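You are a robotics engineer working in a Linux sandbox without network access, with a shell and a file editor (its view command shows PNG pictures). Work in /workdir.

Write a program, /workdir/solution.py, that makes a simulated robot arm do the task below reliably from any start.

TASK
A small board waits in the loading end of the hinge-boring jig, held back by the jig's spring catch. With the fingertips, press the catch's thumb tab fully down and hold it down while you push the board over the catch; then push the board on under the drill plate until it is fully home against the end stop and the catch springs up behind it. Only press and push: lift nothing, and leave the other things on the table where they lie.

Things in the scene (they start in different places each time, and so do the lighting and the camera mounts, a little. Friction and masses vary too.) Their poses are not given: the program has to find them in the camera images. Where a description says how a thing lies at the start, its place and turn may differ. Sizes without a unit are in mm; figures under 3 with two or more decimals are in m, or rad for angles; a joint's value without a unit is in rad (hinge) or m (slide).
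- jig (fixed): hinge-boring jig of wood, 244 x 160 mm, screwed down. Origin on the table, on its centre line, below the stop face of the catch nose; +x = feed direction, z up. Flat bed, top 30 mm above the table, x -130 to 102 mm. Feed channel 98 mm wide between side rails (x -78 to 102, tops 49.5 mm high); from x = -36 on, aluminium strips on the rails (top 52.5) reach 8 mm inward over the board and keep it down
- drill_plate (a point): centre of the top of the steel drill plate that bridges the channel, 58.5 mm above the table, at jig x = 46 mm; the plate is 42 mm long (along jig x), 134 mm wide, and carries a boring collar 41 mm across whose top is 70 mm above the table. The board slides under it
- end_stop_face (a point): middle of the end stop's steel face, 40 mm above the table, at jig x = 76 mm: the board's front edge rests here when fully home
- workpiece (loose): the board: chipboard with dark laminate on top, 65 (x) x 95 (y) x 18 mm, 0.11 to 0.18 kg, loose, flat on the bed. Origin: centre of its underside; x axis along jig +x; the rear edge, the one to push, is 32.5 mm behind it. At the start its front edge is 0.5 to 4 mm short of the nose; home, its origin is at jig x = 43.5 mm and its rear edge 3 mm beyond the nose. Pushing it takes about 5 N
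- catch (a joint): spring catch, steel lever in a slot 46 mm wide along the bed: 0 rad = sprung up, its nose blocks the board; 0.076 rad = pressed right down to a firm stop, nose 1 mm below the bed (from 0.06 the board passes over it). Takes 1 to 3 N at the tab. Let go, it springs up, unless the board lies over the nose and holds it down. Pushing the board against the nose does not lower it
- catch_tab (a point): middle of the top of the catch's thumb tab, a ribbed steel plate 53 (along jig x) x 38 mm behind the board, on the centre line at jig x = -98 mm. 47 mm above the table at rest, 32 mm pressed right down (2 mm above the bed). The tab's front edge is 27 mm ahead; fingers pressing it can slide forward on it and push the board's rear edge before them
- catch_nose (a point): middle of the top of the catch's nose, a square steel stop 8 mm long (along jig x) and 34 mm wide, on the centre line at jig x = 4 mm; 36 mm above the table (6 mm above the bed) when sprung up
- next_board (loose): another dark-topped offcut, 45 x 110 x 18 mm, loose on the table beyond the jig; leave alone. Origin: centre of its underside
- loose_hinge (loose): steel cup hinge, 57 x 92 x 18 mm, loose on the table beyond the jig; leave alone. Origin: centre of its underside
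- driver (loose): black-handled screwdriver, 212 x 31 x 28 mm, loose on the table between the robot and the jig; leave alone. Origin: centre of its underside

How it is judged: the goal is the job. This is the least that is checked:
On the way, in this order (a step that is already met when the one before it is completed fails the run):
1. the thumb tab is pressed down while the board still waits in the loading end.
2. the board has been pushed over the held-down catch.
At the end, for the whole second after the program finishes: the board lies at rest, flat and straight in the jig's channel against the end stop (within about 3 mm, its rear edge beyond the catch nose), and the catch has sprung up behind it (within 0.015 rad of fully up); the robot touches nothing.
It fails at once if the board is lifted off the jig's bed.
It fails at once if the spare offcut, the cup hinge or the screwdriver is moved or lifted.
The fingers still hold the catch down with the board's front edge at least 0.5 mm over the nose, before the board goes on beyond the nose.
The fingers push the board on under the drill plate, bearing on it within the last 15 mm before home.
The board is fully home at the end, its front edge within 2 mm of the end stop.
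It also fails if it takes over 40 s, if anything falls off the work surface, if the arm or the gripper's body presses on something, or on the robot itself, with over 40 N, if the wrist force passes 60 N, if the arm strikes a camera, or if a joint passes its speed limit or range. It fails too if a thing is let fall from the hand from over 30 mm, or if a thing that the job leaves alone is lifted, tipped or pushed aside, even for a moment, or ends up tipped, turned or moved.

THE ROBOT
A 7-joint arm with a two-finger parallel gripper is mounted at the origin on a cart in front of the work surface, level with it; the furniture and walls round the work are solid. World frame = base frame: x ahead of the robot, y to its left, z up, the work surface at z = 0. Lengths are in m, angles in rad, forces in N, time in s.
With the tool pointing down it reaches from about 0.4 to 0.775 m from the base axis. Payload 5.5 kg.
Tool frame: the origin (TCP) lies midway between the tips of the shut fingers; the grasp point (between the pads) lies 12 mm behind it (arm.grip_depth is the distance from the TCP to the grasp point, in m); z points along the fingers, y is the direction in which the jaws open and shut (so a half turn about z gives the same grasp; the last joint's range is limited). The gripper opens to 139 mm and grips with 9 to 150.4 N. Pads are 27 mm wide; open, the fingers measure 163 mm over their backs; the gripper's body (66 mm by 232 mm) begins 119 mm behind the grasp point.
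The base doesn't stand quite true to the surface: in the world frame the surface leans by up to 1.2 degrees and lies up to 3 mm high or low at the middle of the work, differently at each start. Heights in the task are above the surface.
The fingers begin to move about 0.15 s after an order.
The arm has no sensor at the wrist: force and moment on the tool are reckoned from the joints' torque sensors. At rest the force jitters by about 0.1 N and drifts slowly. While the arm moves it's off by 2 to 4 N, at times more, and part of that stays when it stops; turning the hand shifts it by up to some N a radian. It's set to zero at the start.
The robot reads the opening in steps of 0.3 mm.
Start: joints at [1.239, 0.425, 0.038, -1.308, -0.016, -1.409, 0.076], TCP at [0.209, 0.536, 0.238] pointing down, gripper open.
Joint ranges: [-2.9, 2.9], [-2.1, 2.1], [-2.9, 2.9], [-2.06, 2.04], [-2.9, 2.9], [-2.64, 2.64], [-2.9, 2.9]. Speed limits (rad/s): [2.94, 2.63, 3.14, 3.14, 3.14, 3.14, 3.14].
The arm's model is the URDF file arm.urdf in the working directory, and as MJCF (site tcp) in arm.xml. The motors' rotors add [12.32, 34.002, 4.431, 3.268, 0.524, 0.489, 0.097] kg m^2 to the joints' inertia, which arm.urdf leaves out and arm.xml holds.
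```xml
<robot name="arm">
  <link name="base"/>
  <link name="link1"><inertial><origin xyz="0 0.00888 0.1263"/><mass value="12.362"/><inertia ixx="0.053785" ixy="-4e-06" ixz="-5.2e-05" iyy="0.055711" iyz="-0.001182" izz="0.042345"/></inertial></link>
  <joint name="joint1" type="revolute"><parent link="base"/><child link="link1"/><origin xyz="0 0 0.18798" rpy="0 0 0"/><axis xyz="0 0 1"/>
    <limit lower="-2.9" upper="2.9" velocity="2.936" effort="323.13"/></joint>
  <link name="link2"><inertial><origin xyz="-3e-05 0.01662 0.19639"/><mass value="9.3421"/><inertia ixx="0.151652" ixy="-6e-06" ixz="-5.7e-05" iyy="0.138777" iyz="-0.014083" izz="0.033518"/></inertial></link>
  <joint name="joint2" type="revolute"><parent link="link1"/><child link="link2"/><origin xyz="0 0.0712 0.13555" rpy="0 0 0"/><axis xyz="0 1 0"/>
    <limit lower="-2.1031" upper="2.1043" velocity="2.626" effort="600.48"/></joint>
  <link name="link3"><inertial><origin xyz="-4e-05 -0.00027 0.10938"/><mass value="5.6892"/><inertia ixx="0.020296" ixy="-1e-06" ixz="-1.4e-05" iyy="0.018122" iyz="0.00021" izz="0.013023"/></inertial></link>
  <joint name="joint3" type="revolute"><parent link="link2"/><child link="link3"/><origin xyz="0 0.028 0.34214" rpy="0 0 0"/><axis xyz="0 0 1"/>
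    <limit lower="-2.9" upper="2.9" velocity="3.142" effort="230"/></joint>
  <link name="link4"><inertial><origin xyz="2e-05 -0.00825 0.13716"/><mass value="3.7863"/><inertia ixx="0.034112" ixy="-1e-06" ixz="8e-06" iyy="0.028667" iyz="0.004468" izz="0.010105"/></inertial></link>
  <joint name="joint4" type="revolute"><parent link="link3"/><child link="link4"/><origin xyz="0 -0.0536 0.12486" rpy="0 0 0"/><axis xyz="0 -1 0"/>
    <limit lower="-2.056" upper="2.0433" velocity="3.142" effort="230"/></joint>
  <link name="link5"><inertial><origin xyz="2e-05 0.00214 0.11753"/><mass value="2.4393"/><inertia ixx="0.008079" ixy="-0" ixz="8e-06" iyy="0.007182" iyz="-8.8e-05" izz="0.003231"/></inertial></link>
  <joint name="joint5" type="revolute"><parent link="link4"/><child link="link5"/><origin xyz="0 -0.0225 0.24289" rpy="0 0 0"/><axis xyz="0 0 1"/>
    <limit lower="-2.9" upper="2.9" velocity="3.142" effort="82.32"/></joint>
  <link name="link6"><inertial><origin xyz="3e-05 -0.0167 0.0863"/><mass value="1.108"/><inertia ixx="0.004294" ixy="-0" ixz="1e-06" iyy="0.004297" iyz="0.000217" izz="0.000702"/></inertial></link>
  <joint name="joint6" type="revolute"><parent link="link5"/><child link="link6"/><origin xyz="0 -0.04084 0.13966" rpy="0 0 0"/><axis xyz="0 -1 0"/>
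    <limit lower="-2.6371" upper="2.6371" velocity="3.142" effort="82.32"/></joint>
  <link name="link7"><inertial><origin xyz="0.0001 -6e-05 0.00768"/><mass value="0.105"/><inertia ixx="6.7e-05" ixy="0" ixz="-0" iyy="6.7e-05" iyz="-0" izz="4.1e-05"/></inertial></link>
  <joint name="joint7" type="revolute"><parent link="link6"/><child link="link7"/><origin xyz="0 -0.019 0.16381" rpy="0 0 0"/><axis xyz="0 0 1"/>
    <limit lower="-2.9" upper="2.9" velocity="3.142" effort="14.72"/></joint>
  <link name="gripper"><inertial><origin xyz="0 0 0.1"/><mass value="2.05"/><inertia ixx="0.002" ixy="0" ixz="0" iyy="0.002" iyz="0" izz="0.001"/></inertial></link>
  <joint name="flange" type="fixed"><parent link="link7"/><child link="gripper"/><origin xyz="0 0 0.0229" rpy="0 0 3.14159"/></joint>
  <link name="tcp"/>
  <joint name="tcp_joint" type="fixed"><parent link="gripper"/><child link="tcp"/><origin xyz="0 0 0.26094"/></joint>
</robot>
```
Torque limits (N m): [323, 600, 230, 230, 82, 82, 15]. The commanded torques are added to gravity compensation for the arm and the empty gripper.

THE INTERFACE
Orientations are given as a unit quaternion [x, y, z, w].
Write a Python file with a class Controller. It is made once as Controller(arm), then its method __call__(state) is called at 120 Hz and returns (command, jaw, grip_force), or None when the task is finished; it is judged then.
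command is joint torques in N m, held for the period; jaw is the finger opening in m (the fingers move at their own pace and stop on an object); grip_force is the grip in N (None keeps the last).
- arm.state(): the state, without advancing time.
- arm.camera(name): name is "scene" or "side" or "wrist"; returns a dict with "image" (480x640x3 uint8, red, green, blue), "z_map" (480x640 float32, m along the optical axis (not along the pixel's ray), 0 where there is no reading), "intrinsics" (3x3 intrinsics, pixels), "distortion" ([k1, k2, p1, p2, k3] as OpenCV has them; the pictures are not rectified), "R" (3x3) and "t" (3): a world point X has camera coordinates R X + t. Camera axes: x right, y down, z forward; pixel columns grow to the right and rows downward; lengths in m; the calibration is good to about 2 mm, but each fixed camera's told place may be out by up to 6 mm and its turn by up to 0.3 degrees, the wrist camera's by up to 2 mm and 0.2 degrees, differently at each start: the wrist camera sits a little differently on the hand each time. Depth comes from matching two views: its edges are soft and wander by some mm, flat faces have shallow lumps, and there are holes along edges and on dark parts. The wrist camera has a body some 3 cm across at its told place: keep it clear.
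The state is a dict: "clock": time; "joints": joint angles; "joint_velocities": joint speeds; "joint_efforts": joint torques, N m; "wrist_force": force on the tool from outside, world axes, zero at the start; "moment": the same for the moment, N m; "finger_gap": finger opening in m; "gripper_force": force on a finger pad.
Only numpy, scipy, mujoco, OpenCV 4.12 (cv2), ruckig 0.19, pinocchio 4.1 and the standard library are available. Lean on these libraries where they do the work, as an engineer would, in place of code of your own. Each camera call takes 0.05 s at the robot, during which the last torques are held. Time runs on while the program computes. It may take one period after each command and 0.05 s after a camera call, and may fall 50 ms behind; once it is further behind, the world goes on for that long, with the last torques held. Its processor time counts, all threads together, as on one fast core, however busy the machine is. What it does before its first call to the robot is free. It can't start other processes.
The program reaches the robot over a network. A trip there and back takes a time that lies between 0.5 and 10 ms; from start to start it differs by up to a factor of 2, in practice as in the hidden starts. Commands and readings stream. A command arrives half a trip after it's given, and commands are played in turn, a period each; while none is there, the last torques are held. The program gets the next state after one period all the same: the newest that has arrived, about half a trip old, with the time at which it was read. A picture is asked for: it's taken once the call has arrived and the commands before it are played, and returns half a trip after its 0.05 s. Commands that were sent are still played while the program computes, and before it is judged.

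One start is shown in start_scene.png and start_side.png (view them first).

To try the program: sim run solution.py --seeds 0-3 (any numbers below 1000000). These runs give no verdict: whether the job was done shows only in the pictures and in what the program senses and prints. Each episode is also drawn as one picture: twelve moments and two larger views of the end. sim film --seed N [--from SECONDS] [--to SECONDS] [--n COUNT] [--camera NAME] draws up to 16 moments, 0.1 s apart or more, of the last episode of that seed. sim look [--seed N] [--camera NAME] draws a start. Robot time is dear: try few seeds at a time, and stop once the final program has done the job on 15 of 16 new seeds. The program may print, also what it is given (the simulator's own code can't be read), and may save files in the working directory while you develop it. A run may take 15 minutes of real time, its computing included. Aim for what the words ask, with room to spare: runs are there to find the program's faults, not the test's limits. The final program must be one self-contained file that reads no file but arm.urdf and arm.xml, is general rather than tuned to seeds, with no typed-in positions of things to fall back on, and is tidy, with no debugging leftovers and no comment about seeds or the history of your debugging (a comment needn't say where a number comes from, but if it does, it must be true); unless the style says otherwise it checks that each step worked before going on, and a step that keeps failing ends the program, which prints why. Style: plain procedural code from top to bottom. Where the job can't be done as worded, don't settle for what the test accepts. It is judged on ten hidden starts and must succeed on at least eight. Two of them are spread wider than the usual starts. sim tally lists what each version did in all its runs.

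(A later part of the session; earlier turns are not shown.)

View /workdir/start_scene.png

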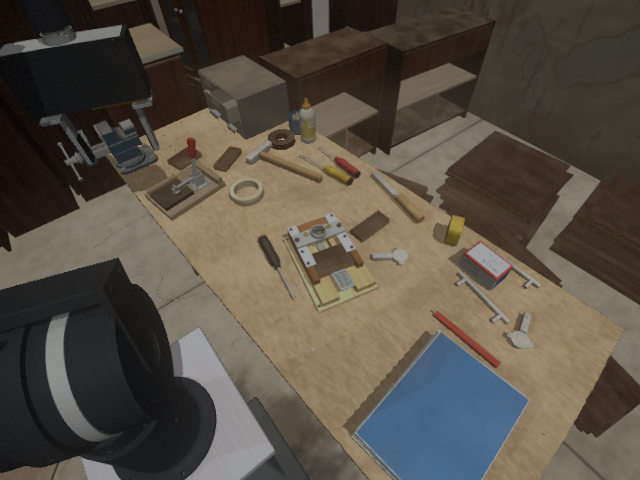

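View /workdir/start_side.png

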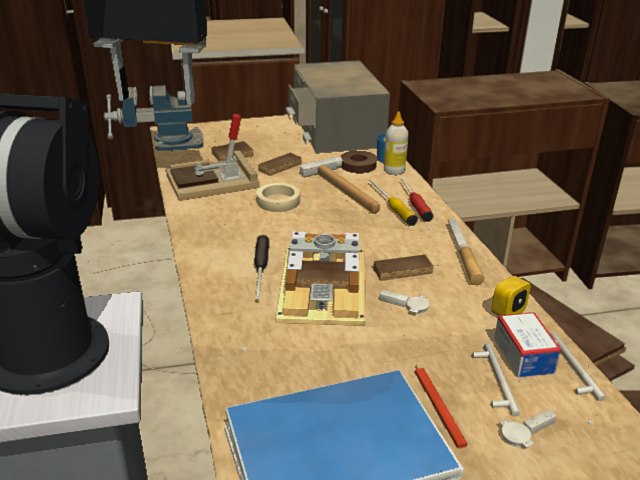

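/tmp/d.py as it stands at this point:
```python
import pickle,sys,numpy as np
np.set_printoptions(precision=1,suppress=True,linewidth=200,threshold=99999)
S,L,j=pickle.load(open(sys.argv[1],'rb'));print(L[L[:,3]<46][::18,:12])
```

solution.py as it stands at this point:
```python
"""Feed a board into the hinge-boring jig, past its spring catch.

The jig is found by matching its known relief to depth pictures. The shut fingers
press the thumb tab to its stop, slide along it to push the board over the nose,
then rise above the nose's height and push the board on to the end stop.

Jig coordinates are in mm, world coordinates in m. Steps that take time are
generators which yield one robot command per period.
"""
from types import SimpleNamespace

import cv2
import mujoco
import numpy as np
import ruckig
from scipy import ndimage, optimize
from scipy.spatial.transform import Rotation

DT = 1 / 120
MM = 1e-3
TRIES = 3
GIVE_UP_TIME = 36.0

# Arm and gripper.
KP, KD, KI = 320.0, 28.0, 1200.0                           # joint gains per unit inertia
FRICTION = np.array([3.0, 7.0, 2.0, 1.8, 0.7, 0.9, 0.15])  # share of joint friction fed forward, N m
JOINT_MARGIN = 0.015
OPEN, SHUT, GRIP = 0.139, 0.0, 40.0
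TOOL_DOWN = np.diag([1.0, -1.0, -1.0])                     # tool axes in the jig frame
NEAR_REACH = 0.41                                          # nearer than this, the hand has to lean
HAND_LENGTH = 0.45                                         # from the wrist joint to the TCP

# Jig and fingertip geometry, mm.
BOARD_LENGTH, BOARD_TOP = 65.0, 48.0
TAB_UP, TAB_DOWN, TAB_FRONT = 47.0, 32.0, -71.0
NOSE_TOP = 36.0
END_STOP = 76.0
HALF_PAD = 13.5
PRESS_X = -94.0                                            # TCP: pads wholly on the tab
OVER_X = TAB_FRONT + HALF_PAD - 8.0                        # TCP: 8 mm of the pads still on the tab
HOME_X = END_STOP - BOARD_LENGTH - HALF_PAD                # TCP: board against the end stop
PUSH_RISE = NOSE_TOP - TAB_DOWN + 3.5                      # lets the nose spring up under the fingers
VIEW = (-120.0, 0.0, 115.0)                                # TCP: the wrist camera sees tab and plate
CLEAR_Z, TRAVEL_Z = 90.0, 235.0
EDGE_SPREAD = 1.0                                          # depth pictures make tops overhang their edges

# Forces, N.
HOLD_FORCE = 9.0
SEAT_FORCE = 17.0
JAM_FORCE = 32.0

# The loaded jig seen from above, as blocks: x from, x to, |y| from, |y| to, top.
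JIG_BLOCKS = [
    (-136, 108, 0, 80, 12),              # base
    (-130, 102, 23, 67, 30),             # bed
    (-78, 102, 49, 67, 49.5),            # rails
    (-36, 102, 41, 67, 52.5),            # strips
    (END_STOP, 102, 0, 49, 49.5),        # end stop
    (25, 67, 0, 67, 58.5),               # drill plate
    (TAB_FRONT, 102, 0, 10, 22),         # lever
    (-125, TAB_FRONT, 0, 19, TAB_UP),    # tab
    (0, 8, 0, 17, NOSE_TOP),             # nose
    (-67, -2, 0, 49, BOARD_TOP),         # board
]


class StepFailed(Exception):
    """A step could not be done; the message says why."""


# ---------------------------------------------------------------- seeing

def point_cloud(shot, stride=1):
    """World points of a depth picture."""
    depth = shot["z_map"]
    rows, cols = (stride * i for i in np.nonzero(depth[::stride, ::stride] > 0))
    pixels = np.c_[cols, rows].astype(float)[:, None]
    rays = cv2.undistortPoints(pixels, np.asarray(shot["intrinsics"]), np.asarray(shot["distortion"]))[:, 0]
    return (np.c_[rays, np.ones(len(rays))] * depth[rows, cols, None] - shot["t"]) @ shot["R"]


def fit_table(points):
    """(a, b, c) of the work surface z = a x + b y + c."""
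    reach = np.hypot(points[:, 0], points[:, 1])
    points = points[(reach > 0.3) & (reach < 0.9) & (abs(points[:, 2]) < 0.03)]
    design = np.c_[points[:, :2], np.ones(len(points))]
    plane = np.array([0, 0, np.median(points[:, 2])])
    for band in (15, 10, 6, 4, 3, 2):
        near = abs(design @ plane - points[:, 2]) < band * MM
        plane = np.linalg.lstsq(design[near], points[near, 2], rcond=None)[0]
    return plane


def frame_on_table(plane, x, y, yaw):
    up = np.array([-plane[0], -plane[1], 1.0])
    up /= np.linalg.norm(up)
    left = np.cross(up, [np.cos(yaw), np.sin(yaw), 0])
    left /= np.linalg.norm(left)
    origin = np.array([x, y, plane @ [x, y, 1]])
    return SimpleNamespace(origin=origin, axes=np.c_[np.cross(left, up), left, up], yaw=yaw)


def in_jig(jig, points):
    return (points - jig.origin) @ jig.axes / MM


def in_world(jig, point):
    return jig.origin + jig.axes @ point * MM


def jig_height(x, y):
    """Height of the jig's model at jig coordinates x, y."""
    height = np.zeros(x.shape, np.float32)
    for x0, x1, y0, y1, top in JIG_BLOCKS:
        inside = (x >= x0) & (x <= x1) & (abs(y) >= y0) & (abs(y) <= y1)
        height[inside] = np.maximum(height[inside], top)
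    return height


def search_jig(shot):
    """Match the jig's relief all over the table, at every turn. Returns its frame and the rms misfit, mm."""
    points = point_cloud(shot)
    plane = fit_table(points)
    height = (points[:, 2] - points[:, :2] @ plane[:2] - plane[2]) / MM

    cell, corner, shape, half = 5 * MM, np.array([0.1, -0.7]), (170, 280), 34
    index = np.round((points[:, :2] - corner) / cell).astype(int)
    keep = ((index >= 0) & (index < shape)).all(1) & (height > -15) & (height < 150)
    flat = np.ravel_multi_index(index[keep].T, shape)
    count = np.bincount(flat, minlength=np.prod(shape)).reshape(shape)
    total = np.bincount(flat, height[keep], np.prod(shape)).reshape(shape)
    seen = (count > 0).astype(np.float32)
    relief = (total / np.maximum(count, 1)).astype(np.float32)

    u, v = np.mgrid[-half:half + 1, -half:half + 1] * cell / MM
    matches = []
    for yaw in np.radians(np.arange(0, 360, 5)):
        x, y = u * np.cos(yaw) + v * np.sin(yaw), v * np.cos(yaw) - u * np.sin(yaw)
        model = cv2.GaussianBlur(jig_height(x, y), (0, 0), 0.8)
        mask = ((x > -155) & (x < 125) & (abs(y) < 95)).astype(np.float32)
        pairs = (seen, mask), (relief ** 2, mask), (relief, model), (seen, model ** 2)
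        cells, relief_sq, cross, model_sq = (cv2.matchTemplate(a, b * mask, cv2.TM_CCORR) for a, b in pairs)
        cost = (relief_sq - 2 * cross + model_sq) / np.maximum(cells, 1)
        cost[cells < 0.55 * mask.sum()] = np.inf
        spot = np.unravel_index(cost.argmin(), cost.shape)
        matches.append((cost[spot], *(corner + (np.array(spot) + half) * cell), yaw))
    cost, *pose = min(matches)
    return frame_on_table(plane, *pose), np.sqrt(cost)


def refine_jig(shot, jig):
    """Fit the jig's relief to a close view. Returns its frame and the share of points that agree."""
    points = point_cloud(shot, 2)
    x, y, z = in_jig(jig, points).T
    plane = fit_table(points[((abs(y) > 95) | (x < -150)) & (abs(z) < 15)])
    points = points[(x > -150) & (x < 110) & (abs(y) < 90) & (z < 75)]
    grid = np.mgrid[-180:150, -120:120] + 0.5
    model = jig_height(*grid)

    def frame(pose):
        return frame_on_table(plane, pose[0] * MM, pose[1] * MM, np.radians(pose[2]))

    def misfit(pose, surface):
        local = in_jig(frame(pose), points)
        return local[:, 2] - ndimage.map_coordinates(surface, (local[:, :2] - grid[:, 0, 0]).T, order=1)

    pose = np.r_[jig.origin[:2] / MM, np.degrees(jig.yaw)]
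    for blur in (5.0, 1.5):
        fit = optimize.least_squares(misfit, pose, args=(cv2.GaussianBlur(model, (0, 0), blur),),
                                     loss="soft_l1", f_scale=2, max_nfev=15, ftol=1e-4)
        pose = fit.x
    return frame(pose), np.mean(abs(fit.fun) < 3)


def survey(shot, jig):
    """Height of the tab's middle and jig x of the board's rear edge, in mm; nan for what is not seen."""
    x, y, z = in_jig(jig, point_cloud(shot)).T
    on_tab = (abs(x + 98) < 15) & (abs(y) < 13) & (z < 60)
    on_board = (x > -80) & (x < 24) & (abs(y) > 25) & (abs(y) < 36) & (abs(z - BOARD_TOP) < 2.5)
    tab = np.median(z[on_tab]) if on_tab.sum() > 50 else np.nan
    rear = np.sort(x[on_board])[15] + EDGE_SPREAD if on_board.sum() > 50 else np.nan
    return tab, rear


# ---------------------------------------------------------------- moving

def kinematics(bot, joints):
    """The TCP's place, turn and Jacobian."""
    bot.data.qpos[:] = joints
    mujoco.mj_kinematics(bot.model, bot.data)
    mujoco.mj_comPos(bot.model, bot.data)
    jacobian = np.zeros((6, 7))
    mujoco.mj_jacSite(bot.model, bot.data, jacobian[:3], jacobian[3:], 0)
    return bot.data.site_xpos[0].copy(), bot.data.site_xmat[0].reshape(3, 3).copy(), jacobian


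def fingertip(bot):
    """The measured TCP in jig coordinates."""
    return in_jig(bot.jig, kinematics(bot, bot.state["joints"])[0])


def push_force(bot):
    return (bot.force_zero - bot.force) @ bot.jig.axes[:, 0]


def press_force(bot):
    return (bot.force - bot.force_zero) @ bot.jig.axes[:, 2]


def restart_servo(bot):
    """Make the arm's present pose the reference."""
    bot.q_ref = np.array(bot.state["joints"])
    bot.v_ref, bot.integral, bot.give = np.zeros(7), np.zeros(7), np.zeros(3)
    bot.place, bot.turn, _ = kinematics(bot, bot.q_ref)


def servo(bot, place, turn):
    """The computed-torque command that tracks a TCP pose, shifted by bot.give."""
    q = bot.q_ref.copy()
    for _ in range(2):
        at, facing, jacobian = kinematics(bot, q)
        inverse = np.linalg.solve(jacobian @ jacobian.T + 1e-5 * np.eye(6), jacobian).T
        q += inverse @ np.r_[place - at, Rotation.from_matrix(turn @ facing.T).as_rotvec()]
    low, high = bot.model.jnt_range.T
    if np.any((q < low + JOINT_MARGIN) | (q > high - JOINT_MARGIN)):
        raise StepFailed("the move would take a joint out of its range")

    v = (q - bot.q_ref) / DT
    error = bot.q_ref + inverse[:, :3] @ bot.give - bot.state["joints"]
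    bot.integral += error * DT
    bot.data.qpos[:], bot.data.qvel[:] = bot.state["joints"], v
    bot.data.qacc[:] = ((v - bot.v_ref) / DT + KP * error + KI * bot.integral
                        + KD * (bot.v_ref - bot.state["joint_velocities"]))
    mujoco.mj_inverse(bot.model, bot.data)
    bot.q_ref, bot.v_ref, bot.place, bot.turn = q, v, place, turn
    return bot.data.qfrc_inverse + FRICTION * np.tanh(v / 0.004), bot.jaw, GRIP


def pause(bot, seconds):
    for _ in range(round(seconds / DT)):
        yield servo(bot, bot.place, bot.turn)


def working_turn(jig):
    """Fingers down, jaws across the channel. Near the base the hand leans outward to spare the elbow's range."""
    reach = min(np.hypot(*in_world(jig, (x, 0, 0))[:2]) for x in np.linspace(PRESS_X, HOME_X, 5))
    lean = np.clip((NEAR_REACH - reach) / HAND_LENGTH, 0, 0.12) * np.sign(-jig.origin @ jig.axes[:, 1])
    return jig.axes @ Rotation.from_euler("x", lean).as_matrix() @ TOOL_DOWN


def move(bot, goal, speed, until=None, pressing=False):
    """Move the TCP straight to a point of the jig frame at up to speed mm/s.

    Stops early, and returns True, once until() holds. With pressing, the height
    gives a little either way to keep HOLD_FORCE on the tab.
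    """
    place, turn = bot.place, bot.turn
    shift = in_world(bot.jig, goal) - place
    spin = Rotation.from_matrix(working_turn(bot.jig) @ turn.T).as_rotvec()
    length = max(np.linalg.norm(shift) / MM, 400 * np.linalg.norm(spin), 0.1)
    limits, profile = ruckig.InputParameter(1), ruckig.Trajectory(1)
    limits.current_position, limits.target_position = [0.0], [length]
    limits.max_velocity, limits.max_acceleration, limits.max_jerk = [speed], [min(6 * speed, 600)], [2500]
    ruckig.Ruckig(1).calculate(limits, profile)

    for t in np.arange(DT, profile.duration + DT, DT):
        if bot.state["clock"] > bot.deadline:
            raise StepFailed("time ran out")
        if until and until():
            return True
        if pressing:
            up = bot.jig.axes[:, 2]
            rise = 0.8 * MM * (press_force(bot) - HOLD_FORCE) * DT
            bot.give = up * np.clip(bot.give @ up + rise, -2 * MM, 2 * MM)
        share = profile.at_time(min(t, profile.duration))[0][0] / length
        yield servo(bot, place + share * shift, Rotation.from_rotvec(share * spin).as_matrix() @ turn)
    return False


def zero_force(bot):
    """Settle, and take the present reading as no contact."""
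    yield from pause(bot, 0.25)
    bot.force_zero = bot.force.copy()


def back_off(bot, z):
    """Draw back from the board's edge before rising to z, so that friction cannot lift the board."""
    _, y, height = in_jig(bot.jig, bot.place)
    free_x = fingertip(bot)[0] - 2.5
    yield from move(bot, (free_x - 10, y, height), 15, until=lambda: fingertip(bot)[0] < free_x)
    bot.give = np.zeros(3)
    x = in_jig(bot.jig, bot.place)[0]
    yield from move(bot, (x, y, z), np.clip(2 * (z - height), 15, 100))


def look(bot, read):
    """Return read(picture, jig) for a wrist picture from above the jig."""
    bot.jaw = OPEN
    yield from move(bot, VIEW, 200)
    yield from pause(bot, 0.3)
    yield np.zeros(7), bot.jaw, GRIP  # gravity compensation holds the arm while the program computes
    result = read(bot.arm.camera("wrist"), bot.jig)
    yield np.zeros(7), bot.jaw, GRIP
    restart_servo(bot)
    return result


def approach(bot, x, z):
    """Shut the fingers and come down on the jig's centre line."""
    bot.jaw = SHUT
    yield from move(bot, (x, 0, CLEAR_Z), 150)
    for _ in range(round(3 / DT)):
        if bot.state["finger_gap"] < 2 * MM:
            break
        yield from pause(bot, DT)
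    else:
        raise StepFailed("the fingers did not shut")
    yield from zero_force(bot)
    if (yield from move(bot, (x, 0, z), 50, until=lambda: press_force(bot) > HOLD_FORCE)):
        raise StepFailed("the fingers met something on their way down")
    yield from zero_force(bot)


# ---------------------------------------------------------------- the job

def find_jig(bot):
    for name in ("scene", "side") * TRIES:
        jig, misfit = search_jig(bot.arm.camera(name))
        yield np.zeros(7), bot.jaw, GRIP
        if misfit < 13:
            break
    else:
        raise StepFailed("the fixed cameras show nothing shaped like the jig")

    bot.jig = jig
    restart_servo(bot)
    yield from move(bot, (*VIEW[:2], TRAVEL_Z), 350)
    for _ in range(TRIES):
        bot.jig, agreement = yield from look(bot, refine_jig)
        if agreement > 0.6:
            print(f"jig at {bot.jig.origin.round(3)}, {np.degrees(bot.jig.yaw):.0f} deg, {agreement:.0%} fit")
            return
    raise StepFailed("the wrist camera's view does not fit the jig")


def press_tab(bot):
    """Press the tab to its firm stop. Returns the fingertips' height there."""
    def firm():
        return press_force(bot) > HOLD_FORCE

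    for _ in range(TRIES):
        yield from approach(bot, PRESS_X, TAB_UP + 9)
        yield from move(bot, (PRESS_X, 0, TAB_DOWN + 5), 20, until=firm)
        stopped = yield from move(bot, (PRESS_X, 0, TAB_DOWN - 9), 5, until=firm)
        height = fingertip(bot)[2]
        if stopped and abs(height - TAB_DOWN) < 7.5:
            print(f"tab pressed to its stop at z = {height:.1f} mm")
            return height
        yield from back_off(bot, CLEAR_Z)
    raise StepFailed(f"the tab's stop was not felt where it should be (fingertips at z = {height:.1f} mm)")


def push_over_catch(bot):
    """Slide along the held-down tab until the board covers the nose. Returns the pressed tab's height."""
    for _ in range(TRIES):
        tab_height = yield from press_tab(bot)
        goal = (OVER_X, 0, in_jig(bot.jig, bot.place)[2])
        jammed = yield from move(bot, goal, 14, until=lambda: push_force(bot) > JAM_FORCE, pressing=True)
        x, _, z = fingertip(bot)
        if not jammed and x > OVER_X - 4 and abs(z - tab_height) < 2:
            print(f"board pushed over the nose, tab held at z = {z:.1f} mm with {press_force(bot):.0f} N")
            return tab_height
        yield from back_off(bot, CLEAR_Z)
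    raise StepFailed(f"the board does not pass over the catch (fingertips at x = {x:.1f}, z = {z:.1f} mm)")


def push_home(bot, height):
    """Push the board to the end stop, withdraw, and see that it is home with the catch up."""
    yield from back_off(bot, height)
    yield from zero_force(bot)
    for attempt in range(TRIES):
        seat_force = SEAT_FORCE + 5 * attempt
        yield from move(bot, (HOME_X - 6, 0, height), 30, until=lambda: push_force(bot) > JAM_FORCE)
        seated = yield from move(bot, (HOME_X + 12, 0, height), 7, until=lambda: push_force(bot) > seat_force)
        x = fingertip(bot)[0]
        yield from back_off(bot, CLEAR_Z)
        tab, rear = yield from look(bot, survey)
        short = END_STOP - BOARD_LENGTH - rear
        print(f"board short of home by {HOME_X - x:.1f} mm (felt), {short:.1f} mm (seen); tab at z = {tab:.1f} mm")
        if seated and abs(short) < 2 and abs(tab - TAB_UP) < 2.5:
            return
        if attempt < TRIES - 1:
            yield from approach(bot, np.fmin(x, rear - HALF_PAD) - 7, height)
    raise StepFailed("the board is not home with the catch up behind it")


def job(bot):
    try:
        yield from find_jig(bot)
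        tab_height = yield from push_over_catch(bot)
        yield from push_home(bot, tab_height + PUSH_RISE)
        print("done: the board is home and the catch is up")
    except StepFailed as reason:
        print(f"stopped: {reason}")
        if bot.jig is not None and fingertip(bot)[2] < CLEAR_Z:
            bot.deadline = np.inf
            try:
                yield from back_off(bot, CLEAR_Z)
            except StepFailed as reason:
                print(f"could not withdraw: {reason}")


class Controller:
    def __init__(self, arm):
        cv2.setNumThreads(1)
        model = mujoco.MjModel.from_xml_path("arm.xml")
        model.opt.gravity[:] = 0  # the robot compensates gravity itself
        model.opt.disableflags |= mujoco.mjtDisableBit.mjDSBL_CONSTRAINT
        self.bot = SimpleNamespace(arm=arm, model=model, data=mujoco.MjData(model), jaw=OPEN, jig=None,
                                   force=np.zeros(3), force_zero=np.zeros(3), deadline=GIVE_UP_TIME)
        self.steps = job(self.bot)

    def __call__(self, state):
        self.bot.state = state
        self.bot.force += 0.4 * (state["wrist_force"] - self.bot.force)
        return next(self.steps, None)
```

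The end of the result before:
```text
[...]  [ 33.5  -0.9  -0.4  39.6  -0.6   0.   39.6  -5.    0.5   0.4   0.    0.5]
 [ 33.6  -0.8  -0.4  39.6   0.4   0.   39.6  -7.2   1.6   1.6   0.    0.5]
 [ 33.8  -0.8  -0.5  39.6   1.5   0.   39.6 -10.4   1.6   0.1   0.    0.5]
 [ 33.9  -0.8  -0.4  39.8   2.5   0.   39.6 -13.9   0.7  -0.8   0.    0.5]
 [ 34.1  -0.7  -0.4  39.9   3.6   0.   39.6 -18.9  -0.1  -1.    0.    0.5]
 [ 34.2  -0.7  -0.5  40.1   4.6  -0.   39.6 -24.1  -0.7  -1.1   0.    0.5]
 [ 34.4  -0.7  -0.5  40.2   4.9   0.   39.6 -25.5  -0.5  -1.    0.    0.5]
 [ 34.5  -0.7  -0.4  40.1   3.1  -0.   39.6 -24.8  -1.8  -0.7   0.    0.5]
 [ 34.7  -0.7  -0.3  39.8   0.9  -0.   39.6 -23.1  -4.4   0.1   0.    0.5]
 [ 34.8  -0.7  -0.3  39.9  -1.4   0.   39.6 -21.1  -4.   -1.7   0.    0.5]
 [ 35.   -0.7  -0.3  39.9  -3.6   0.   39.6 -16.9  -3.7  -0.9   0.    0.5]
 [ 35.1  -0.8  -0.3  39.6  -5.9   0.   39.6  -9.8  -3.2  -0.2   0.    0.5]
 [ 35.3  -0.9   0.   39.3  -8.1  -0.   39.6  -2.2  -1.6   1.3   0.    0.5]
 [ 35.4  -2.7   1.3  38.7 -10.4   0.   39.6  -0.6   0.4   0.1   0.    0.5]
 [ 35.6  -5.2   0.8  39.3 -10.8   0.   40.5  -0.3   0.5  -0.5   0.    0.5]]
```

```bash
cd /workdir; cat > /tmp/e.py <<'E'
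import sys,glob;sys.path.insert(0,'/workdir')
from solution import *
import pickle
np.set_printoptions(precision=1,suppress=True,linewidth=200)
r=[]
for f in sys.argv[1:]:
    S,L,j=pickle.load(open(f,'rb'));c=S[2]
    x,y=np.mgrid[50:-135:-.2,45:-45:-.2];x=x;z=np.where(x>24,58.5,np.where(x>9.5,48,np.where(x>-60,36,47)))
    cols=[]
    for zz,sl in ((48,slice(50,300)),(36,slice(50,300)),(46,slice(550,None))):
        X=j.origin+np.stack([x[sl],y[sl],0*x[sl]+zz],-1).reshape(-1,3)@j.axes.T*MM
        uv=cv2.projectPoints(X,cv2.Rodrigues(c['R'])[0],c['t'],c['intrinsics'],np.array(c['distortion']))[0].reshape(*x[sl].shape,2).astype('f4')
        I=cv2.remap(c['image'][...,::-1].copy(),uv,None,cv2.INTER_CUBIC);I=(255*(I/255)**.6).astype('u1')
        for xx in {48:(11,),36:(0,8),46:(-71,-124.5)}[zz]:
            k=int((50-xx)*5)-sl.start;I[k,::4]=(0,0,255);I[k,1::4]=(0,0,255)
        cols.append(I)
    r.append(np.vstack(cols))
    x,y,z=in_jig(j,point_cloud(c)).T;k=(abs(y)>25)&(abs(y)<36)
    print(np.array([np.median(z[k&(abs(x-a)<.5)]) for a in range(6,17)]))
cv2.imwrite('/tmp/m.png',np.hstack(r))
E
python /tmp/e.py data/r*
```

View /tmp/m.png

```text
[29.8 30.2 29.9 30.3 30.1 31.3 36.6 43.6 47.8 48.4 48.4]
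[29.9 30.  30.1 30.3 30.7 37.5 45.7 47.8 48.1 48.4 48. ]
[30.4 30.3 30.3 30.1 30.7 30.4 34.7 45.2 48.3 48.8 48.6]
[30.4 30.4 30.7 30.3 30.7 31.  38.6 47.5 49.  49.1 49.1]
```

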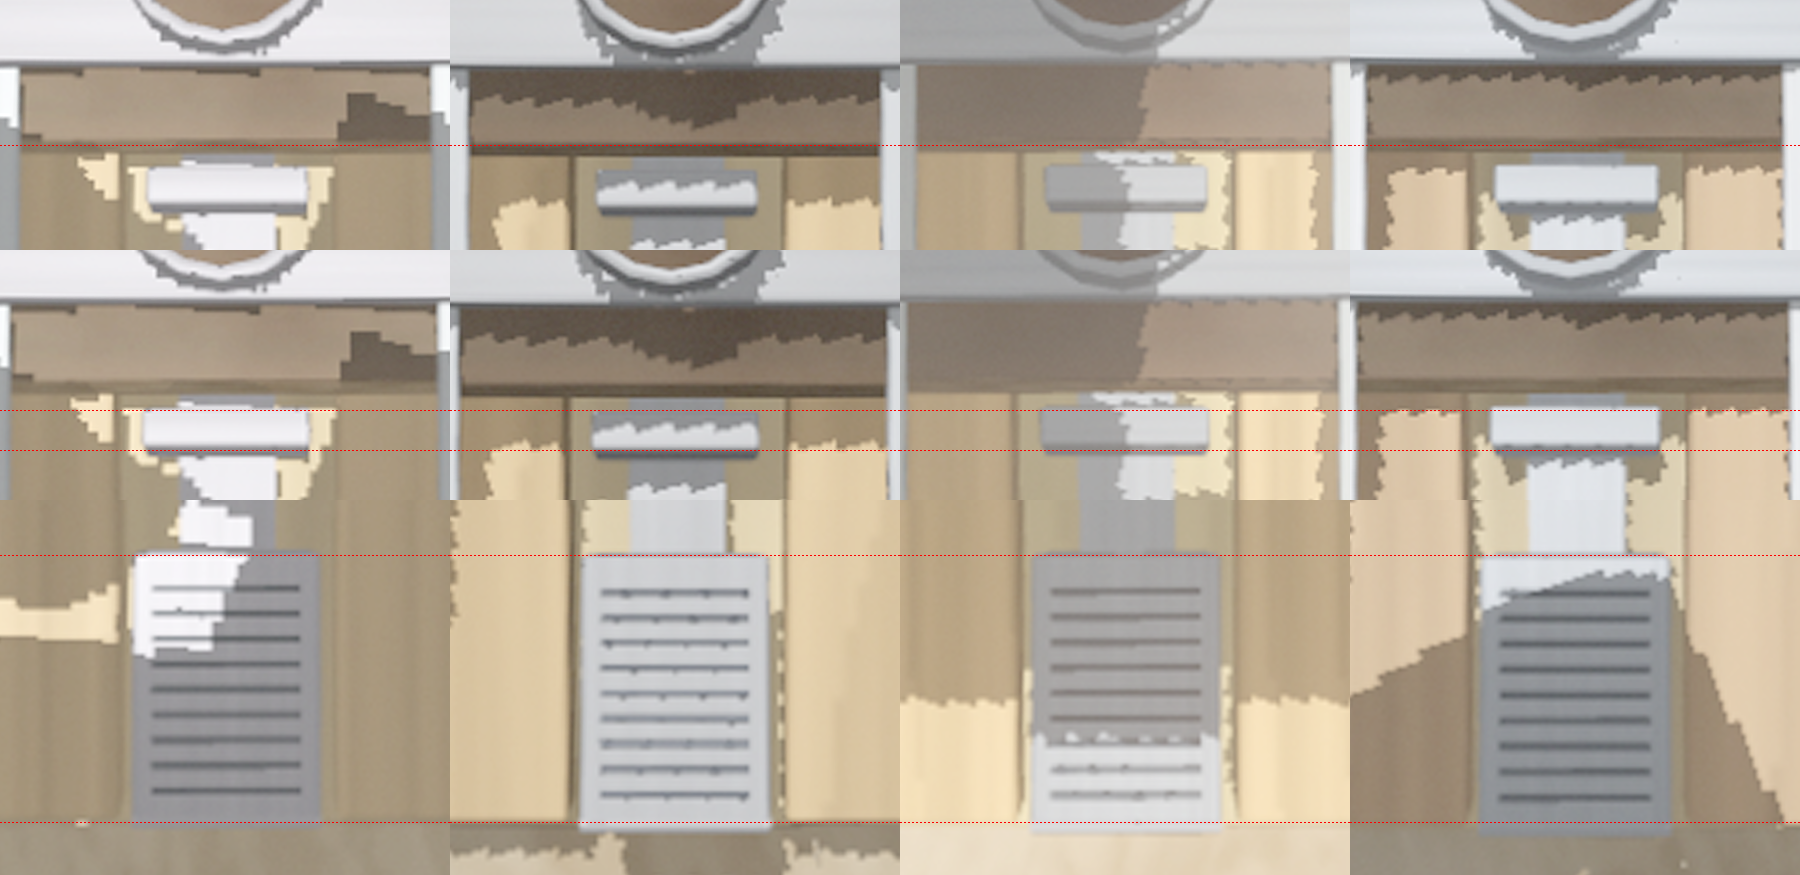

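```bash
cd /workdir; python - <<'E'
import re
s=open('solution.py').read()
s=re.sub(r"EDGE_SPREAD = .*\n","",s).replace(" + EDGE_SPREAD","")
s=s.replace("& (abs(z - BOARD_TOP) < 2.5)\n","& (z > 39) & (z < 51)\n")
s=s.replace('''    on_board = (x''','''    # The upper half of the board, in the lanes between the slot and the strips, short of the drill plate.
    on_board = (x''').replace("(x < 24)","(x < 22)")
s=s.replace("abs(short) < 2 and","short < 2 and").replace("SEAT_FORCE = 17.0","SEAT_FORCE = 15.0")
s=s.replace("def back_off(bot, z):","def back_off(bot, z, pressing=False):")
s=s.replace("(free_x - 10, y, height), 15, until=lambda: fingertip(bot)[0] < free_x)","(free_x - 16, y, height), 15, until=lambda: fingertip(bot)[0] < free_x, pressing=pressing)")
s=s.replace("fingertip(bot)[0] - 2.5","fingertip(bot)[0] - 2")
s=s.replace("    yield from back_off(bot, height)\n","    yield from back_off(bot, height, pressing=True)\n")
s=s.replace('"""Push the board to the end stop, withdraw,','"""Let the tab go, push the board to the end stop, withdraw,')
open('solution.py','w').write(s)
E
cat solution.py /tmp/wrap.py | sed 's/^NEAR_REACH = 0.41/NEAR_REACH = 0.48/' > dev.py; sim run dev.py --seeds 3;  python /tmp/d.py $(ls -t data/r*|head -1) | awk 'NR%2'; sim run solution.py --seeds 100-103
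```

```text
seed 3: ran (22.17 s, 0.33 s of it while the program computed)
  peaks (forces smoothed over 0.04 s; joint_speed as a share of its limit): {'wrist_N': 20.98, 'joint_speed': 0.38}
  printed:
    jig at [ 0.438  0.033 -0.001], 93 deg, 82% fit
    tab pressed to its stop at z = 29.2 mm
    board pushed over the nose, tab held at z = 29.2 mm with 8 N
    board short of home by -0.9 mm (felt), -1.0 mm (seen); tab at z = 46.8 mm
    done: the board is home and the catch is up
seed 3 drawn, picture: /workdir/pics/film_8_3.png
1 run
[[  7.5 -94.   -0.   46.  -94.   -0.   45.8  -1.1   0.7  -1.    0.    0.5]
 [  7.8 -94.7  -0.1  40.1 -94.   -0.   39.8  -2.4   0.1   0.7   0.    0.5]
 [  8.1 -95.   -0.1  37.2 -94.    0.   37.   -2.8  -0.2   1.    0.    0.5]
 [  8.4 -94.2  -0.1  35.8 -94.    0.   35.7  -3.6  -0.1   1.    0.    0.5]
 [  8.7 -94.2  -0.1  34.3 -94.   -0.   34.2  -3.4  -0.2   0.8   0.    0.5]
 [  9.  -94.2  -0.1  32.8 -94.    0.   32.7  -3.4  -0.1   0.9   0.    0.5]
 [  9.3 -94.3  -0.1  31.3 -94.    0.   31.2  -3.6   0.2   1.4   0.    0.5]
 [  9.6 -94.3  -0.1  29.8 -94.    0.   29.7  -3.8   0.    3.9   0.    0.5]
 [  9.9 -94.3  -0.1  29.2 -93.5   0.   28.8  -4.6   0.2   9.7   0.1   0.5]
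 [ 10.2 -92.2  -0.1  29.3 -89.5   0.   28.8 -12.2   0.1   9.6   0.4   0.5]
 [ 10.5 -87.   -0.   29.4 -85.3   0.   28.8 -12.8   1.1   9.1   0.3   0.5]
 [ 10.8 -81.8  -0.   29.3 -81.1   0.   28.8 -13.4   0.7   9.2   0.4   0.5]
 [ 11.1 -77.   -0.   29.3 -76.9   0.   28.8 -13.3   0.4   9.2   0.5   0.5]
 [ 11.4 -72.5   0.1  29.3 -72.7   0.   28.8 -12.9   0.2   8.7   0.5   0.5]
 [ 11.7 -68.5   0.3  29.3 -68.5   0.   28.8 -12.7   0.2   9.1   0.4   0.5]
 [ 12.  -65.2   0.5  29.2 -65.5  -0.   28.8 -12.    0.8   8.6   0.3   0.5]
 [ 12.3 -65.4   0.5  29.  -68.2  -0.   28.8  -4.3  -0.8  10.1   0.3   0.5]
 [ 12.6 -65.9   0.4  28.6 -72.7   0.   28.8  10.5   2.7  13.8   1.1   0.5]
 [ 12.9 -68.8   0.2  29.1 -75.2  -0.   29.4  12.7   1.6  10.2   0.    0.5]
 [ 13.2 -79.7  -0.7  33.3 -75.2  -0.   34.    1.    2.1  -0.7   0.    0.5]
 [ 13.5 -78.5  -1.1  36.6 -75.2   0.   36.7  -0.5   0.5  -2.8   0.    0.5]
 [ 13.8 -76.2  -0.7  36.4 -75.1   0.   36.7  -0.6   0.9   0.1   0.    0.5]
 [ 14.1 -67.6  -2.   37.  -67.6  -0.   36.7   0.    0.5   0.8   0.    0.5]
 [ 14.4 -59.1  -0.5  36.9 -58.6   0.   36.7  -2.1   0.    1.4   0.    0.5]
 [ 14.7 -50.4  -0.1  36.9 -49.6  -0.   36.7  -2.    1.    1.8   0.    0.5]
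 [ 15.  -41.3  -0.   36.9 -40.6   0.   36.7  -2.5  -0.1   1.7   0.    0.5]
 [ 15.3 -32.1   0.1  36.9 -31.6   0.   36.7  -3.3  -1.2   2.6   0.    0.5]
 [ 15.6 -22.6   0.4  36.7 -22.6   0.   36.7  -3.6  -1.3   2.    0.    0.5]
 [ 15.9 -13.7   0.4  36.7 -13.6   0.   36.7  -3.3  -1.3   3.3   0.    0.5]
 [ 16.2  -8.7   0.4  36.7  -8.5  -0.   36.7  -3.6  -0.5   2.4   0.    0.5]
 [ 16.5  -7.3   0.3  36.7  -7.   -0.   36.7  -4.1  -0.2   1.6   0.    0.5]
 [ 16.8  -4.5   0.3  36.6  -4.9  -0.   36.7  -1.9   0.8   1.    0.    0.5]
 [ 17.1  -2.1   0.3  36.6  -2.8  -0.   36.7  -1.5   0.9   0.7   0.    0.5]
 [ 17.4  -1.6   0.3  36.8  -0.7  -0.   36.7  -8.2  -0.8   0.8   0.    0.5]
 [ 17.7  -1.6   0.2  37.1   1.4   0.   36.7 -14.3  -1.7   0.5   0.    0.5]
 [ 18.   -1.7   0.3  36.9  -1.   -0.   36.7  -7.1  -0.3   1.    0.    0.5]
 [ 18.3  -2.    0.2  36.4  -5.5   0.   36.7  -0.8  -0.1   1.8   0.    0.5]
 [ 18.6  -4.1   0.2  38.3  -7.1   0.   39.6  -1.2  -0.6   0.2   0.    0.5]]
seed 100: ran (22.27 s, 0.28 s of it while the program computed)
  peaks (forces smoothed over 0.04 s; joint_speed as a share of its limit): {'wrist_N': 18.68, 'joint_speed': 0.29}
  printed:
    jig at [ 0.521  0.092 -0.   ], 72 deg, 80% fit
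    tab pressed to its stop at z = 30.7 mm
    board pushed over the nose, tab held at z = 30.9 mm with 9 N
    board short of home by -1.2 mm (felt), 0.1 mm (seen); tab at z = 46.9 mm
    done: the board is home and the catch is up
seed 101: ran (21.8 s, 0.3 s of it while the program computed)
  peaks (forces smoothed over 0.04 s; joint_speed as a share of its limit): {'wrist_N': 16.25, 'joint_speed': 0.39}
  printed:
    jig at [ 0.449  0.036 -0.002], 94 deg, 80% fit
    tab pressed to its stop at z = 30.9 mm
    board pushed over the nose, tab held at z = 31.0 mm with 9 N
    board short of home by -2.0 mm (felt), -1.0 mm (seen); tab at z = 46.9 mm
    done: the board is home and the catch is up
seed 102: ran (21.29 s, 0.35 s of it while the program computed)
  peaks (forces smoothed over 0.04 s; joint_speed as a share of its limit): {'wrist_N': 14.32, 'joint_speed': 0.33}
  printed:
    jig at [ 0.52   0.028 -0.004], 82 deg, 80% fit
    tab pressed to its stop at z = 33.0 mm
    board pushed over the nose, tab held at z = 32.9 mm with 10 N
    board short of home by 0.8 mm (felt), -0.4 mm (seen); tab at z = 46.9 mm
    done: the board is home and the catch is up
seed 103: ran (21.43 s, 0.23 s of it while the program computed)
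  peaks (forces smoothed over 0.04 s; joint_speed as a share of its limit): {'wrist_N': 15.25, 'joint_speed': 0.39}
  printed:
    jig at [ 0.484 -0.005 -0.004], 104 deg, 79% fit
    tab pressed to its stop at z = 32.4 mm
    board pushed over the nose, tab held at z = 32.6 mm with 10 N
    board short of home by -0.6 mm (felt), -0.4 mm (seen); tab at z = 47.0 mm
    done: the board is home and the catch is up
seed 100 drawn, picture: /workdir/pics/film_12_100.png
seed 101 drawn, picture: /workdir/pics/film_12_101.png
seed 102 drawn, picture: /workdir/pics/film_12_102.png
seed 103 drawn, picture: /workdir/pics/film_12_103.png
4 run
```

```bash
cd /workdir; sim run solution.py --seeds 104-109 | grep -v drawn
```

View /workdir/pics/film_12_102.png

```text
seed 104: ran (21.78 s, 0.23 s of it while the program computed)
  peaks (forces smoothed over 0.04 s; joint_speed as a share of its limit): {'wrist_N': 15.74, 'joint_speed': 0.31}
  printed:
    jig at [ 0.487  0.126 -0.   ], 75 deg, 80% fit
    tab pressed to its stop at z = 31.0 mm
    board pushed over the nose, tab held at z = 31.1 mm with 8 N
    board short of home by -1.4 mm (felt), -1.0 mm (seen); tab at z = 47.0 mm
    done: the board is home and the catch is up
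seed 105: ran (21.91 s, 0.25 s of it while the program computed)
  peaks (forces smoothed over 0.04 s; joint_speed as a share of its limit): {'wrist_N': 15.89, 'joint_speed': 0.34}
  printed:
    jig at [0.465 0.253 0.005], 90 deg, 83% fit
    tab pressed to its stop at z = 29.1 mm
    board pushed over the nose, tab held at z = 29.2 mm with 9 N
    board short of home by 0.0 mm (felt), 0.2 mm (seen); tab at z = 46.8 mm
    done: the board is home and the catch is up
seed 106: ran (21.87 s, 0.33 s of it while the program computed)
  peaks (forces smoothed over 0.04 s; joint_speed as a share of its limit): {'wrist_N': 14.94, 'joint_speed': 0.3}
  printed:
    jig at [0.507 0.093 0.001], 70 deg, 80% fit
    tab pressed to its stop at z = 30.5 mm
    board pushed over the nose, tab held at z = 30.6 mm with 9 N
    board short of home by -0.0 mm (felt), -1.3 mm (seen); tab at z = 46.9 mm
    done: the board is home and the catch is up
seed 107: ran (21.4 s, 0.28 s of it while the program computed)
  peaks (forces smoothed over 0.04 s; joint_speed as a share of its limit): {'wrist_N': 16.07, 'joint_speed': 0.35}
  printed:
    jig at [ 0.537  0.055 -0.002], 99 deg, 80% fit
    tab pressed to its stop at z = 33.1 mm
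    board pushed over the nose, tab held at z = 33.2 mm with 9 N
    board short of home by 0.2 mm (felt), -0.5 mm (seen); tab at z = 46.9 mm
    done: the board is home and the catch is up
seed 108: ran (21.06 s, 0.28 s of it while the program computed)
  peaks (forces smoothed over 0.04 s; joint_speed as a share of its limit): {'wrist_N': 16.46, 'joint_speed': 0.33}
  printed:
    jig at [0.453 0.236 0.   ], 84 deg, 79% fit
    tab pressed to its stop at z = 34.4 mm
    board pushed over the nose, tab held at z = 34.4 mm with 9 N
    board short of home by -1.9 mm (felt), -1.6 mm (seen); tab at z = 47.3 mm
    done: the board is home and the catch is up
seed 109: ran (21.57 s, 0.26 s of it while the program computed)
  peaks (forces smoothed over 0.04 s; joint_speed as a share of its limit): {'wrist_N': 14.36, 'joint_speed': 0.33}
  printed:
    jig at [0.451 0.176 0.003], 83 deg, 81% fit
    tab pressed to its stop at z = 30.0 mm
    board pushed over the nose, tab held at z = 30.1 mm with 9 N
    board short of home by 0.2 mm (felt), -0.4 mm (seen); tab at z = 46.8 mm
    done: the board is home and the catch is up
6 run
```

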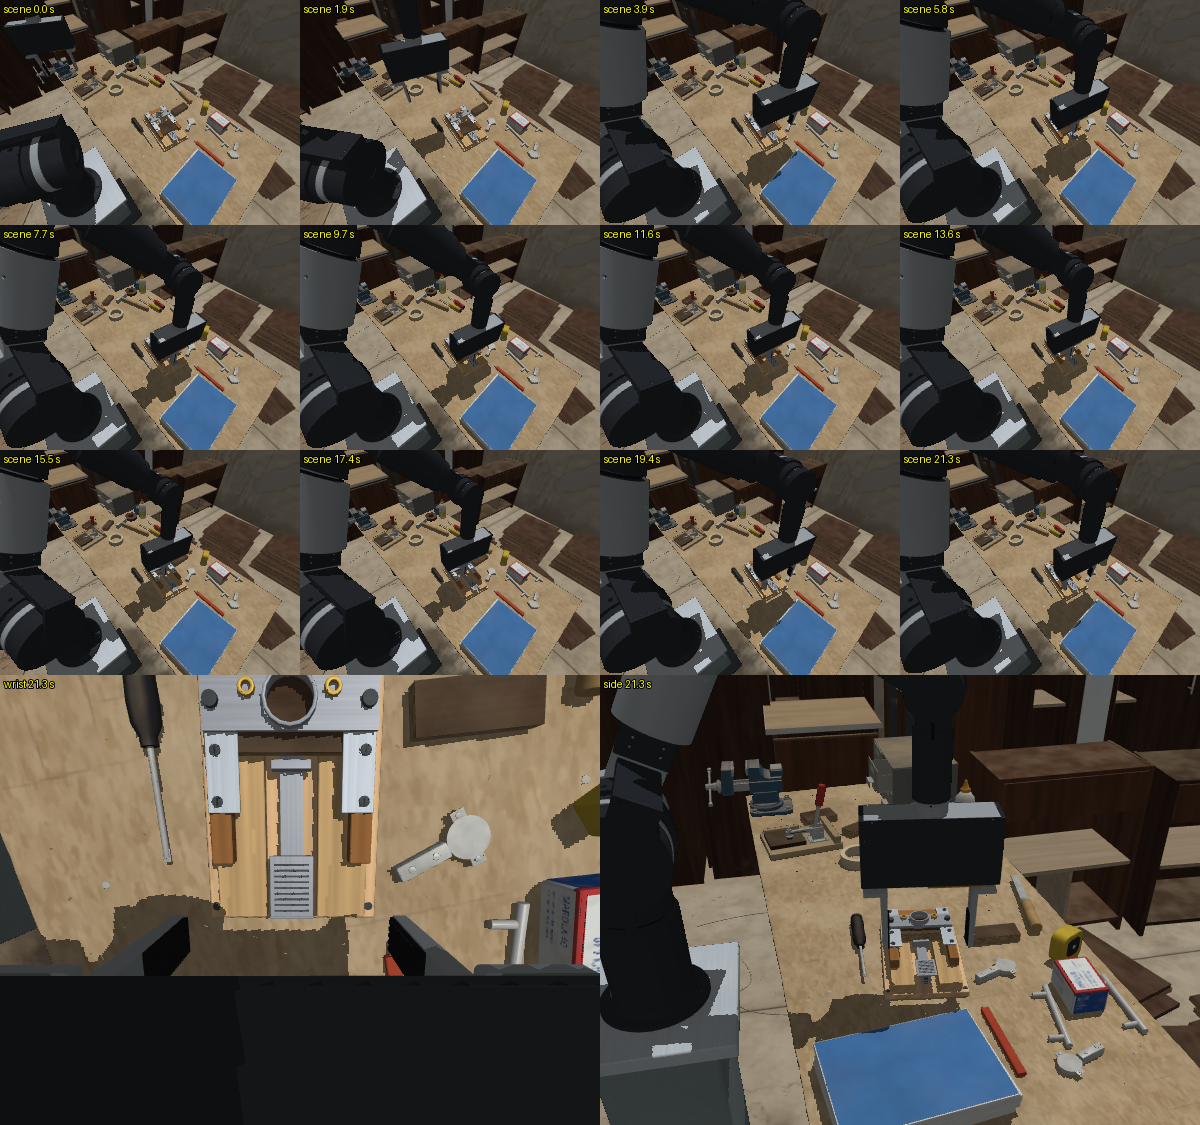

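```bash
cd /workdir; sim run solution.py --seeds 110-115 | grep -v drawn; sim tally; python -c "
import cv2,glob,numpy as np
I=[cv2.imread(glob.glob(f'pics/film_*_{s}.png')[0])[675:945,80:530] for s in range(100,116)]
cv2.imwrite('/tmp/m.png',np.vstack([np.hstack(I[i:i+4]) for i in range(0,16,4)]))"; rm -rf base.py ex1.py grab.py dev.py data __pycache__; ls
```

View /tmp/m.png

```text
seed 110: ran (22.02 s, 0.31 s of it while the program computed)
  peaks (forces smoothed over 0.04 s; joint_speed as a share of its limit): {'wrist_N': 16.25, 'joint_speed': 0.32}
  printed:
    jig at [0.546 0.198 0.003], 90 deg, 79% fit
    tab pressed to its stop at z = 30.9 mm
    board pushed over the nose, tab held at z = 30.9 mm with 9 N
    board short of home by -1.5 mm (felt), -1.2 mm (seen); tab at z = 47.1 mm
    done: the board is home and the catch is up
seed 111: ran (21.9 s, 0.32 s of it while the program computed)
  peaks (forces smoothed over 0.04 s; joint_speed as a share of its limit): {'wrist_N': 15.66, 'joint_speed': 0.4}
  printed:
    jig at [0.426 0.056 0.006], 96 deg, 83% fit
    tab pressed to its stop at z = 28.1 mm
    board pushed over the nose, tab held at z = 28.2 mm with 9 N
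    board short of home by -0.5 mm (felt), -0.0 mm (seen); tab at z = 46.7 mm
    done: the board is home and the catch is up
seed 112: ran (21.62 s, 0.38 s of it while the program computed)
  peaks (forces smoothed over 0.04 s; joint_speed as a share of its limit): {'wrist_N': 16.12, 'joint_speed': 0.28}
  printed:
    jig at [ 0.484  0.188 -0.003], 71 deg, 80% fit
    tab pressed to its stop at z = 31.6 mm
    board pushed over the nose, tab held at z = 31.6 mm with 9 N
    board short of home by -0.3 mm (felt), -0.4 mm (seen); tab at z = 47.0 mm
    done: the board is home and the catch is up
seed 113: ran (21.12 s, 0.3 s of it while the program computed)
  peaks (forces smoothed over 0.04 s; joint_speed as a share of its limit): {'wrist_N': 15.11, 'joint_speed': 0.35}
  printed:
    jig at [0.487 0.181 0.002], 94 deg, 79% fit
    tab pressed to its stop at z = 32.4 mm
    board pushed over the nose, tab held at z = 32.5 mm with 9 N
    board short of home by 1.1 mm (felt), -0.1 mm (seen); tab at z = 47.2 mm
    done: the board is home and the catch is up
seed 114: ran (21.11 s, 0.23 s of it while the program computed)
  peaks (forces smoothed over 0.04 s; joint_speed as a share of its limit): {'wrist_N': 16.96, 'joint_speed': 0.37}
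  printed:
    jig at [ 0.485  0.067 -0.003], 98 deg, 78% fit
    tab pressed to its stop at z = 33.0 mm
    board pushed over the nose, tab held at z = 33.2 mm with 9 N
    board short of home by -0.1 mm (felt), 0.2 mm (seen); tab at z = 47.0 mm
    done: the board is home and the catch is up
seed 115: ran (21.03 s, 0.16 s of it while the program computed)
  peaks (forces smoothed over 0.04 s; joint_speed as a share of its limit): {'wrist_N': 16.93, 'joint_speed': 0.38}
  printed:
    jig at [ 0.422  0.233 -0.002], 103 deg, 83% fit
    tab pressed to its stop at z = 32.0 mm
    board pushed over the nose, tab held at z = 32.1 mm with 9 N
    board short of home by 0.8 mm (felt), -0.8 mm (seen); tab at z = 47.0 mm
    done: the board is home and the catch is up
6 run
version 1, grab.py: 2 runs, on seeds 1,3; peak wrist force 0 N, highest fall 0 mm, largest shift of a thing to be left alone 0 mm
version 2, ex1.py: 1 runs, on seeds 1; peak wrist force 1 N, highest fall 0 mm, largest shift of a thing to be left alone 0 mm
version 3, dev.py: 1 runs, on seeds 3; peak wrist force 18 N, highest fall 0 mm, largest shift of a thing to be left alone 0 mm
version 4, dev.py: 3 runs, on seeds 0-2; peak wrist force 29 N, highest fall 0 mm, largest shift of a thing to be left alone 0 mm
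version 5, dev.py: 1 runs, on seeds 3; peak wrist force 21 N, highest fall 0 mm, largest shift of a thing to be left alone 0 mm
version 6, solution.py as it stands: 16 runs, on seeds 100-115; peak wrist force 19 N, highest fall 0 mm, largest shift of a thing to be left alone 0 mm
arm.urdf
arm.xml
pics
solution.py
start_scene.png
start_side.png
```

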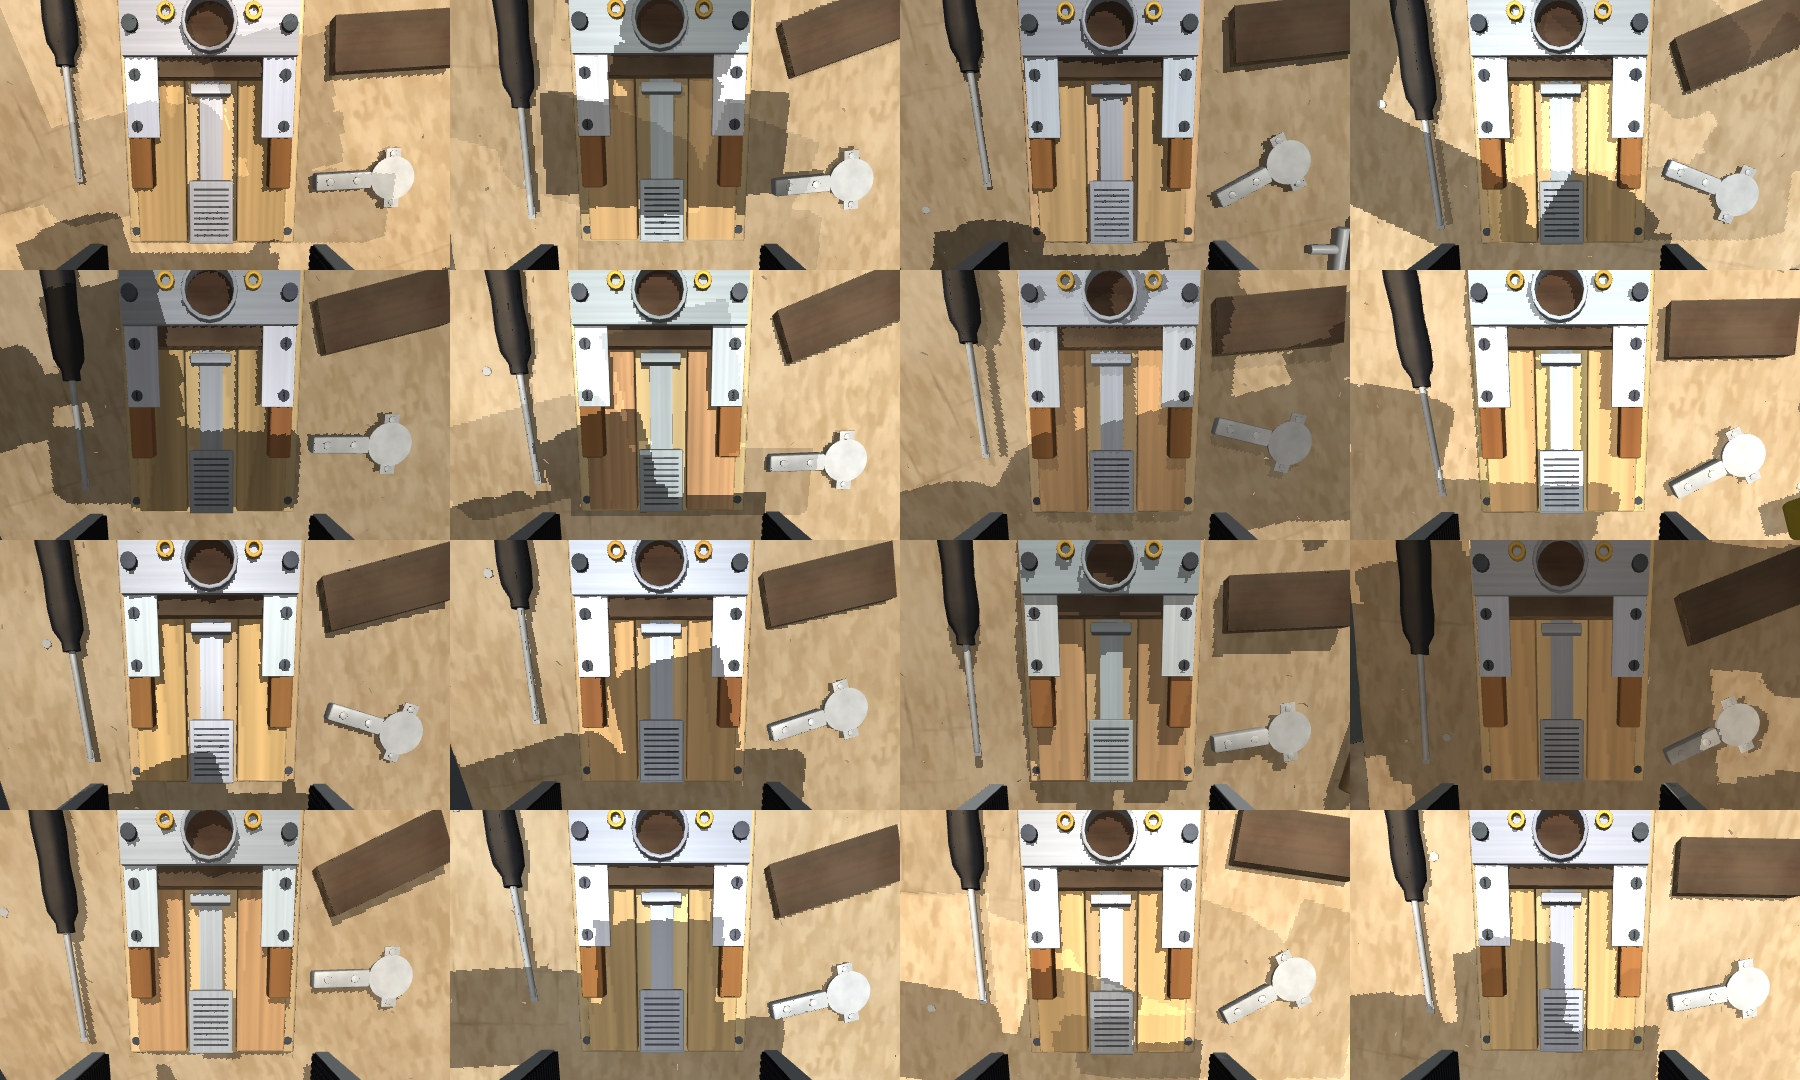

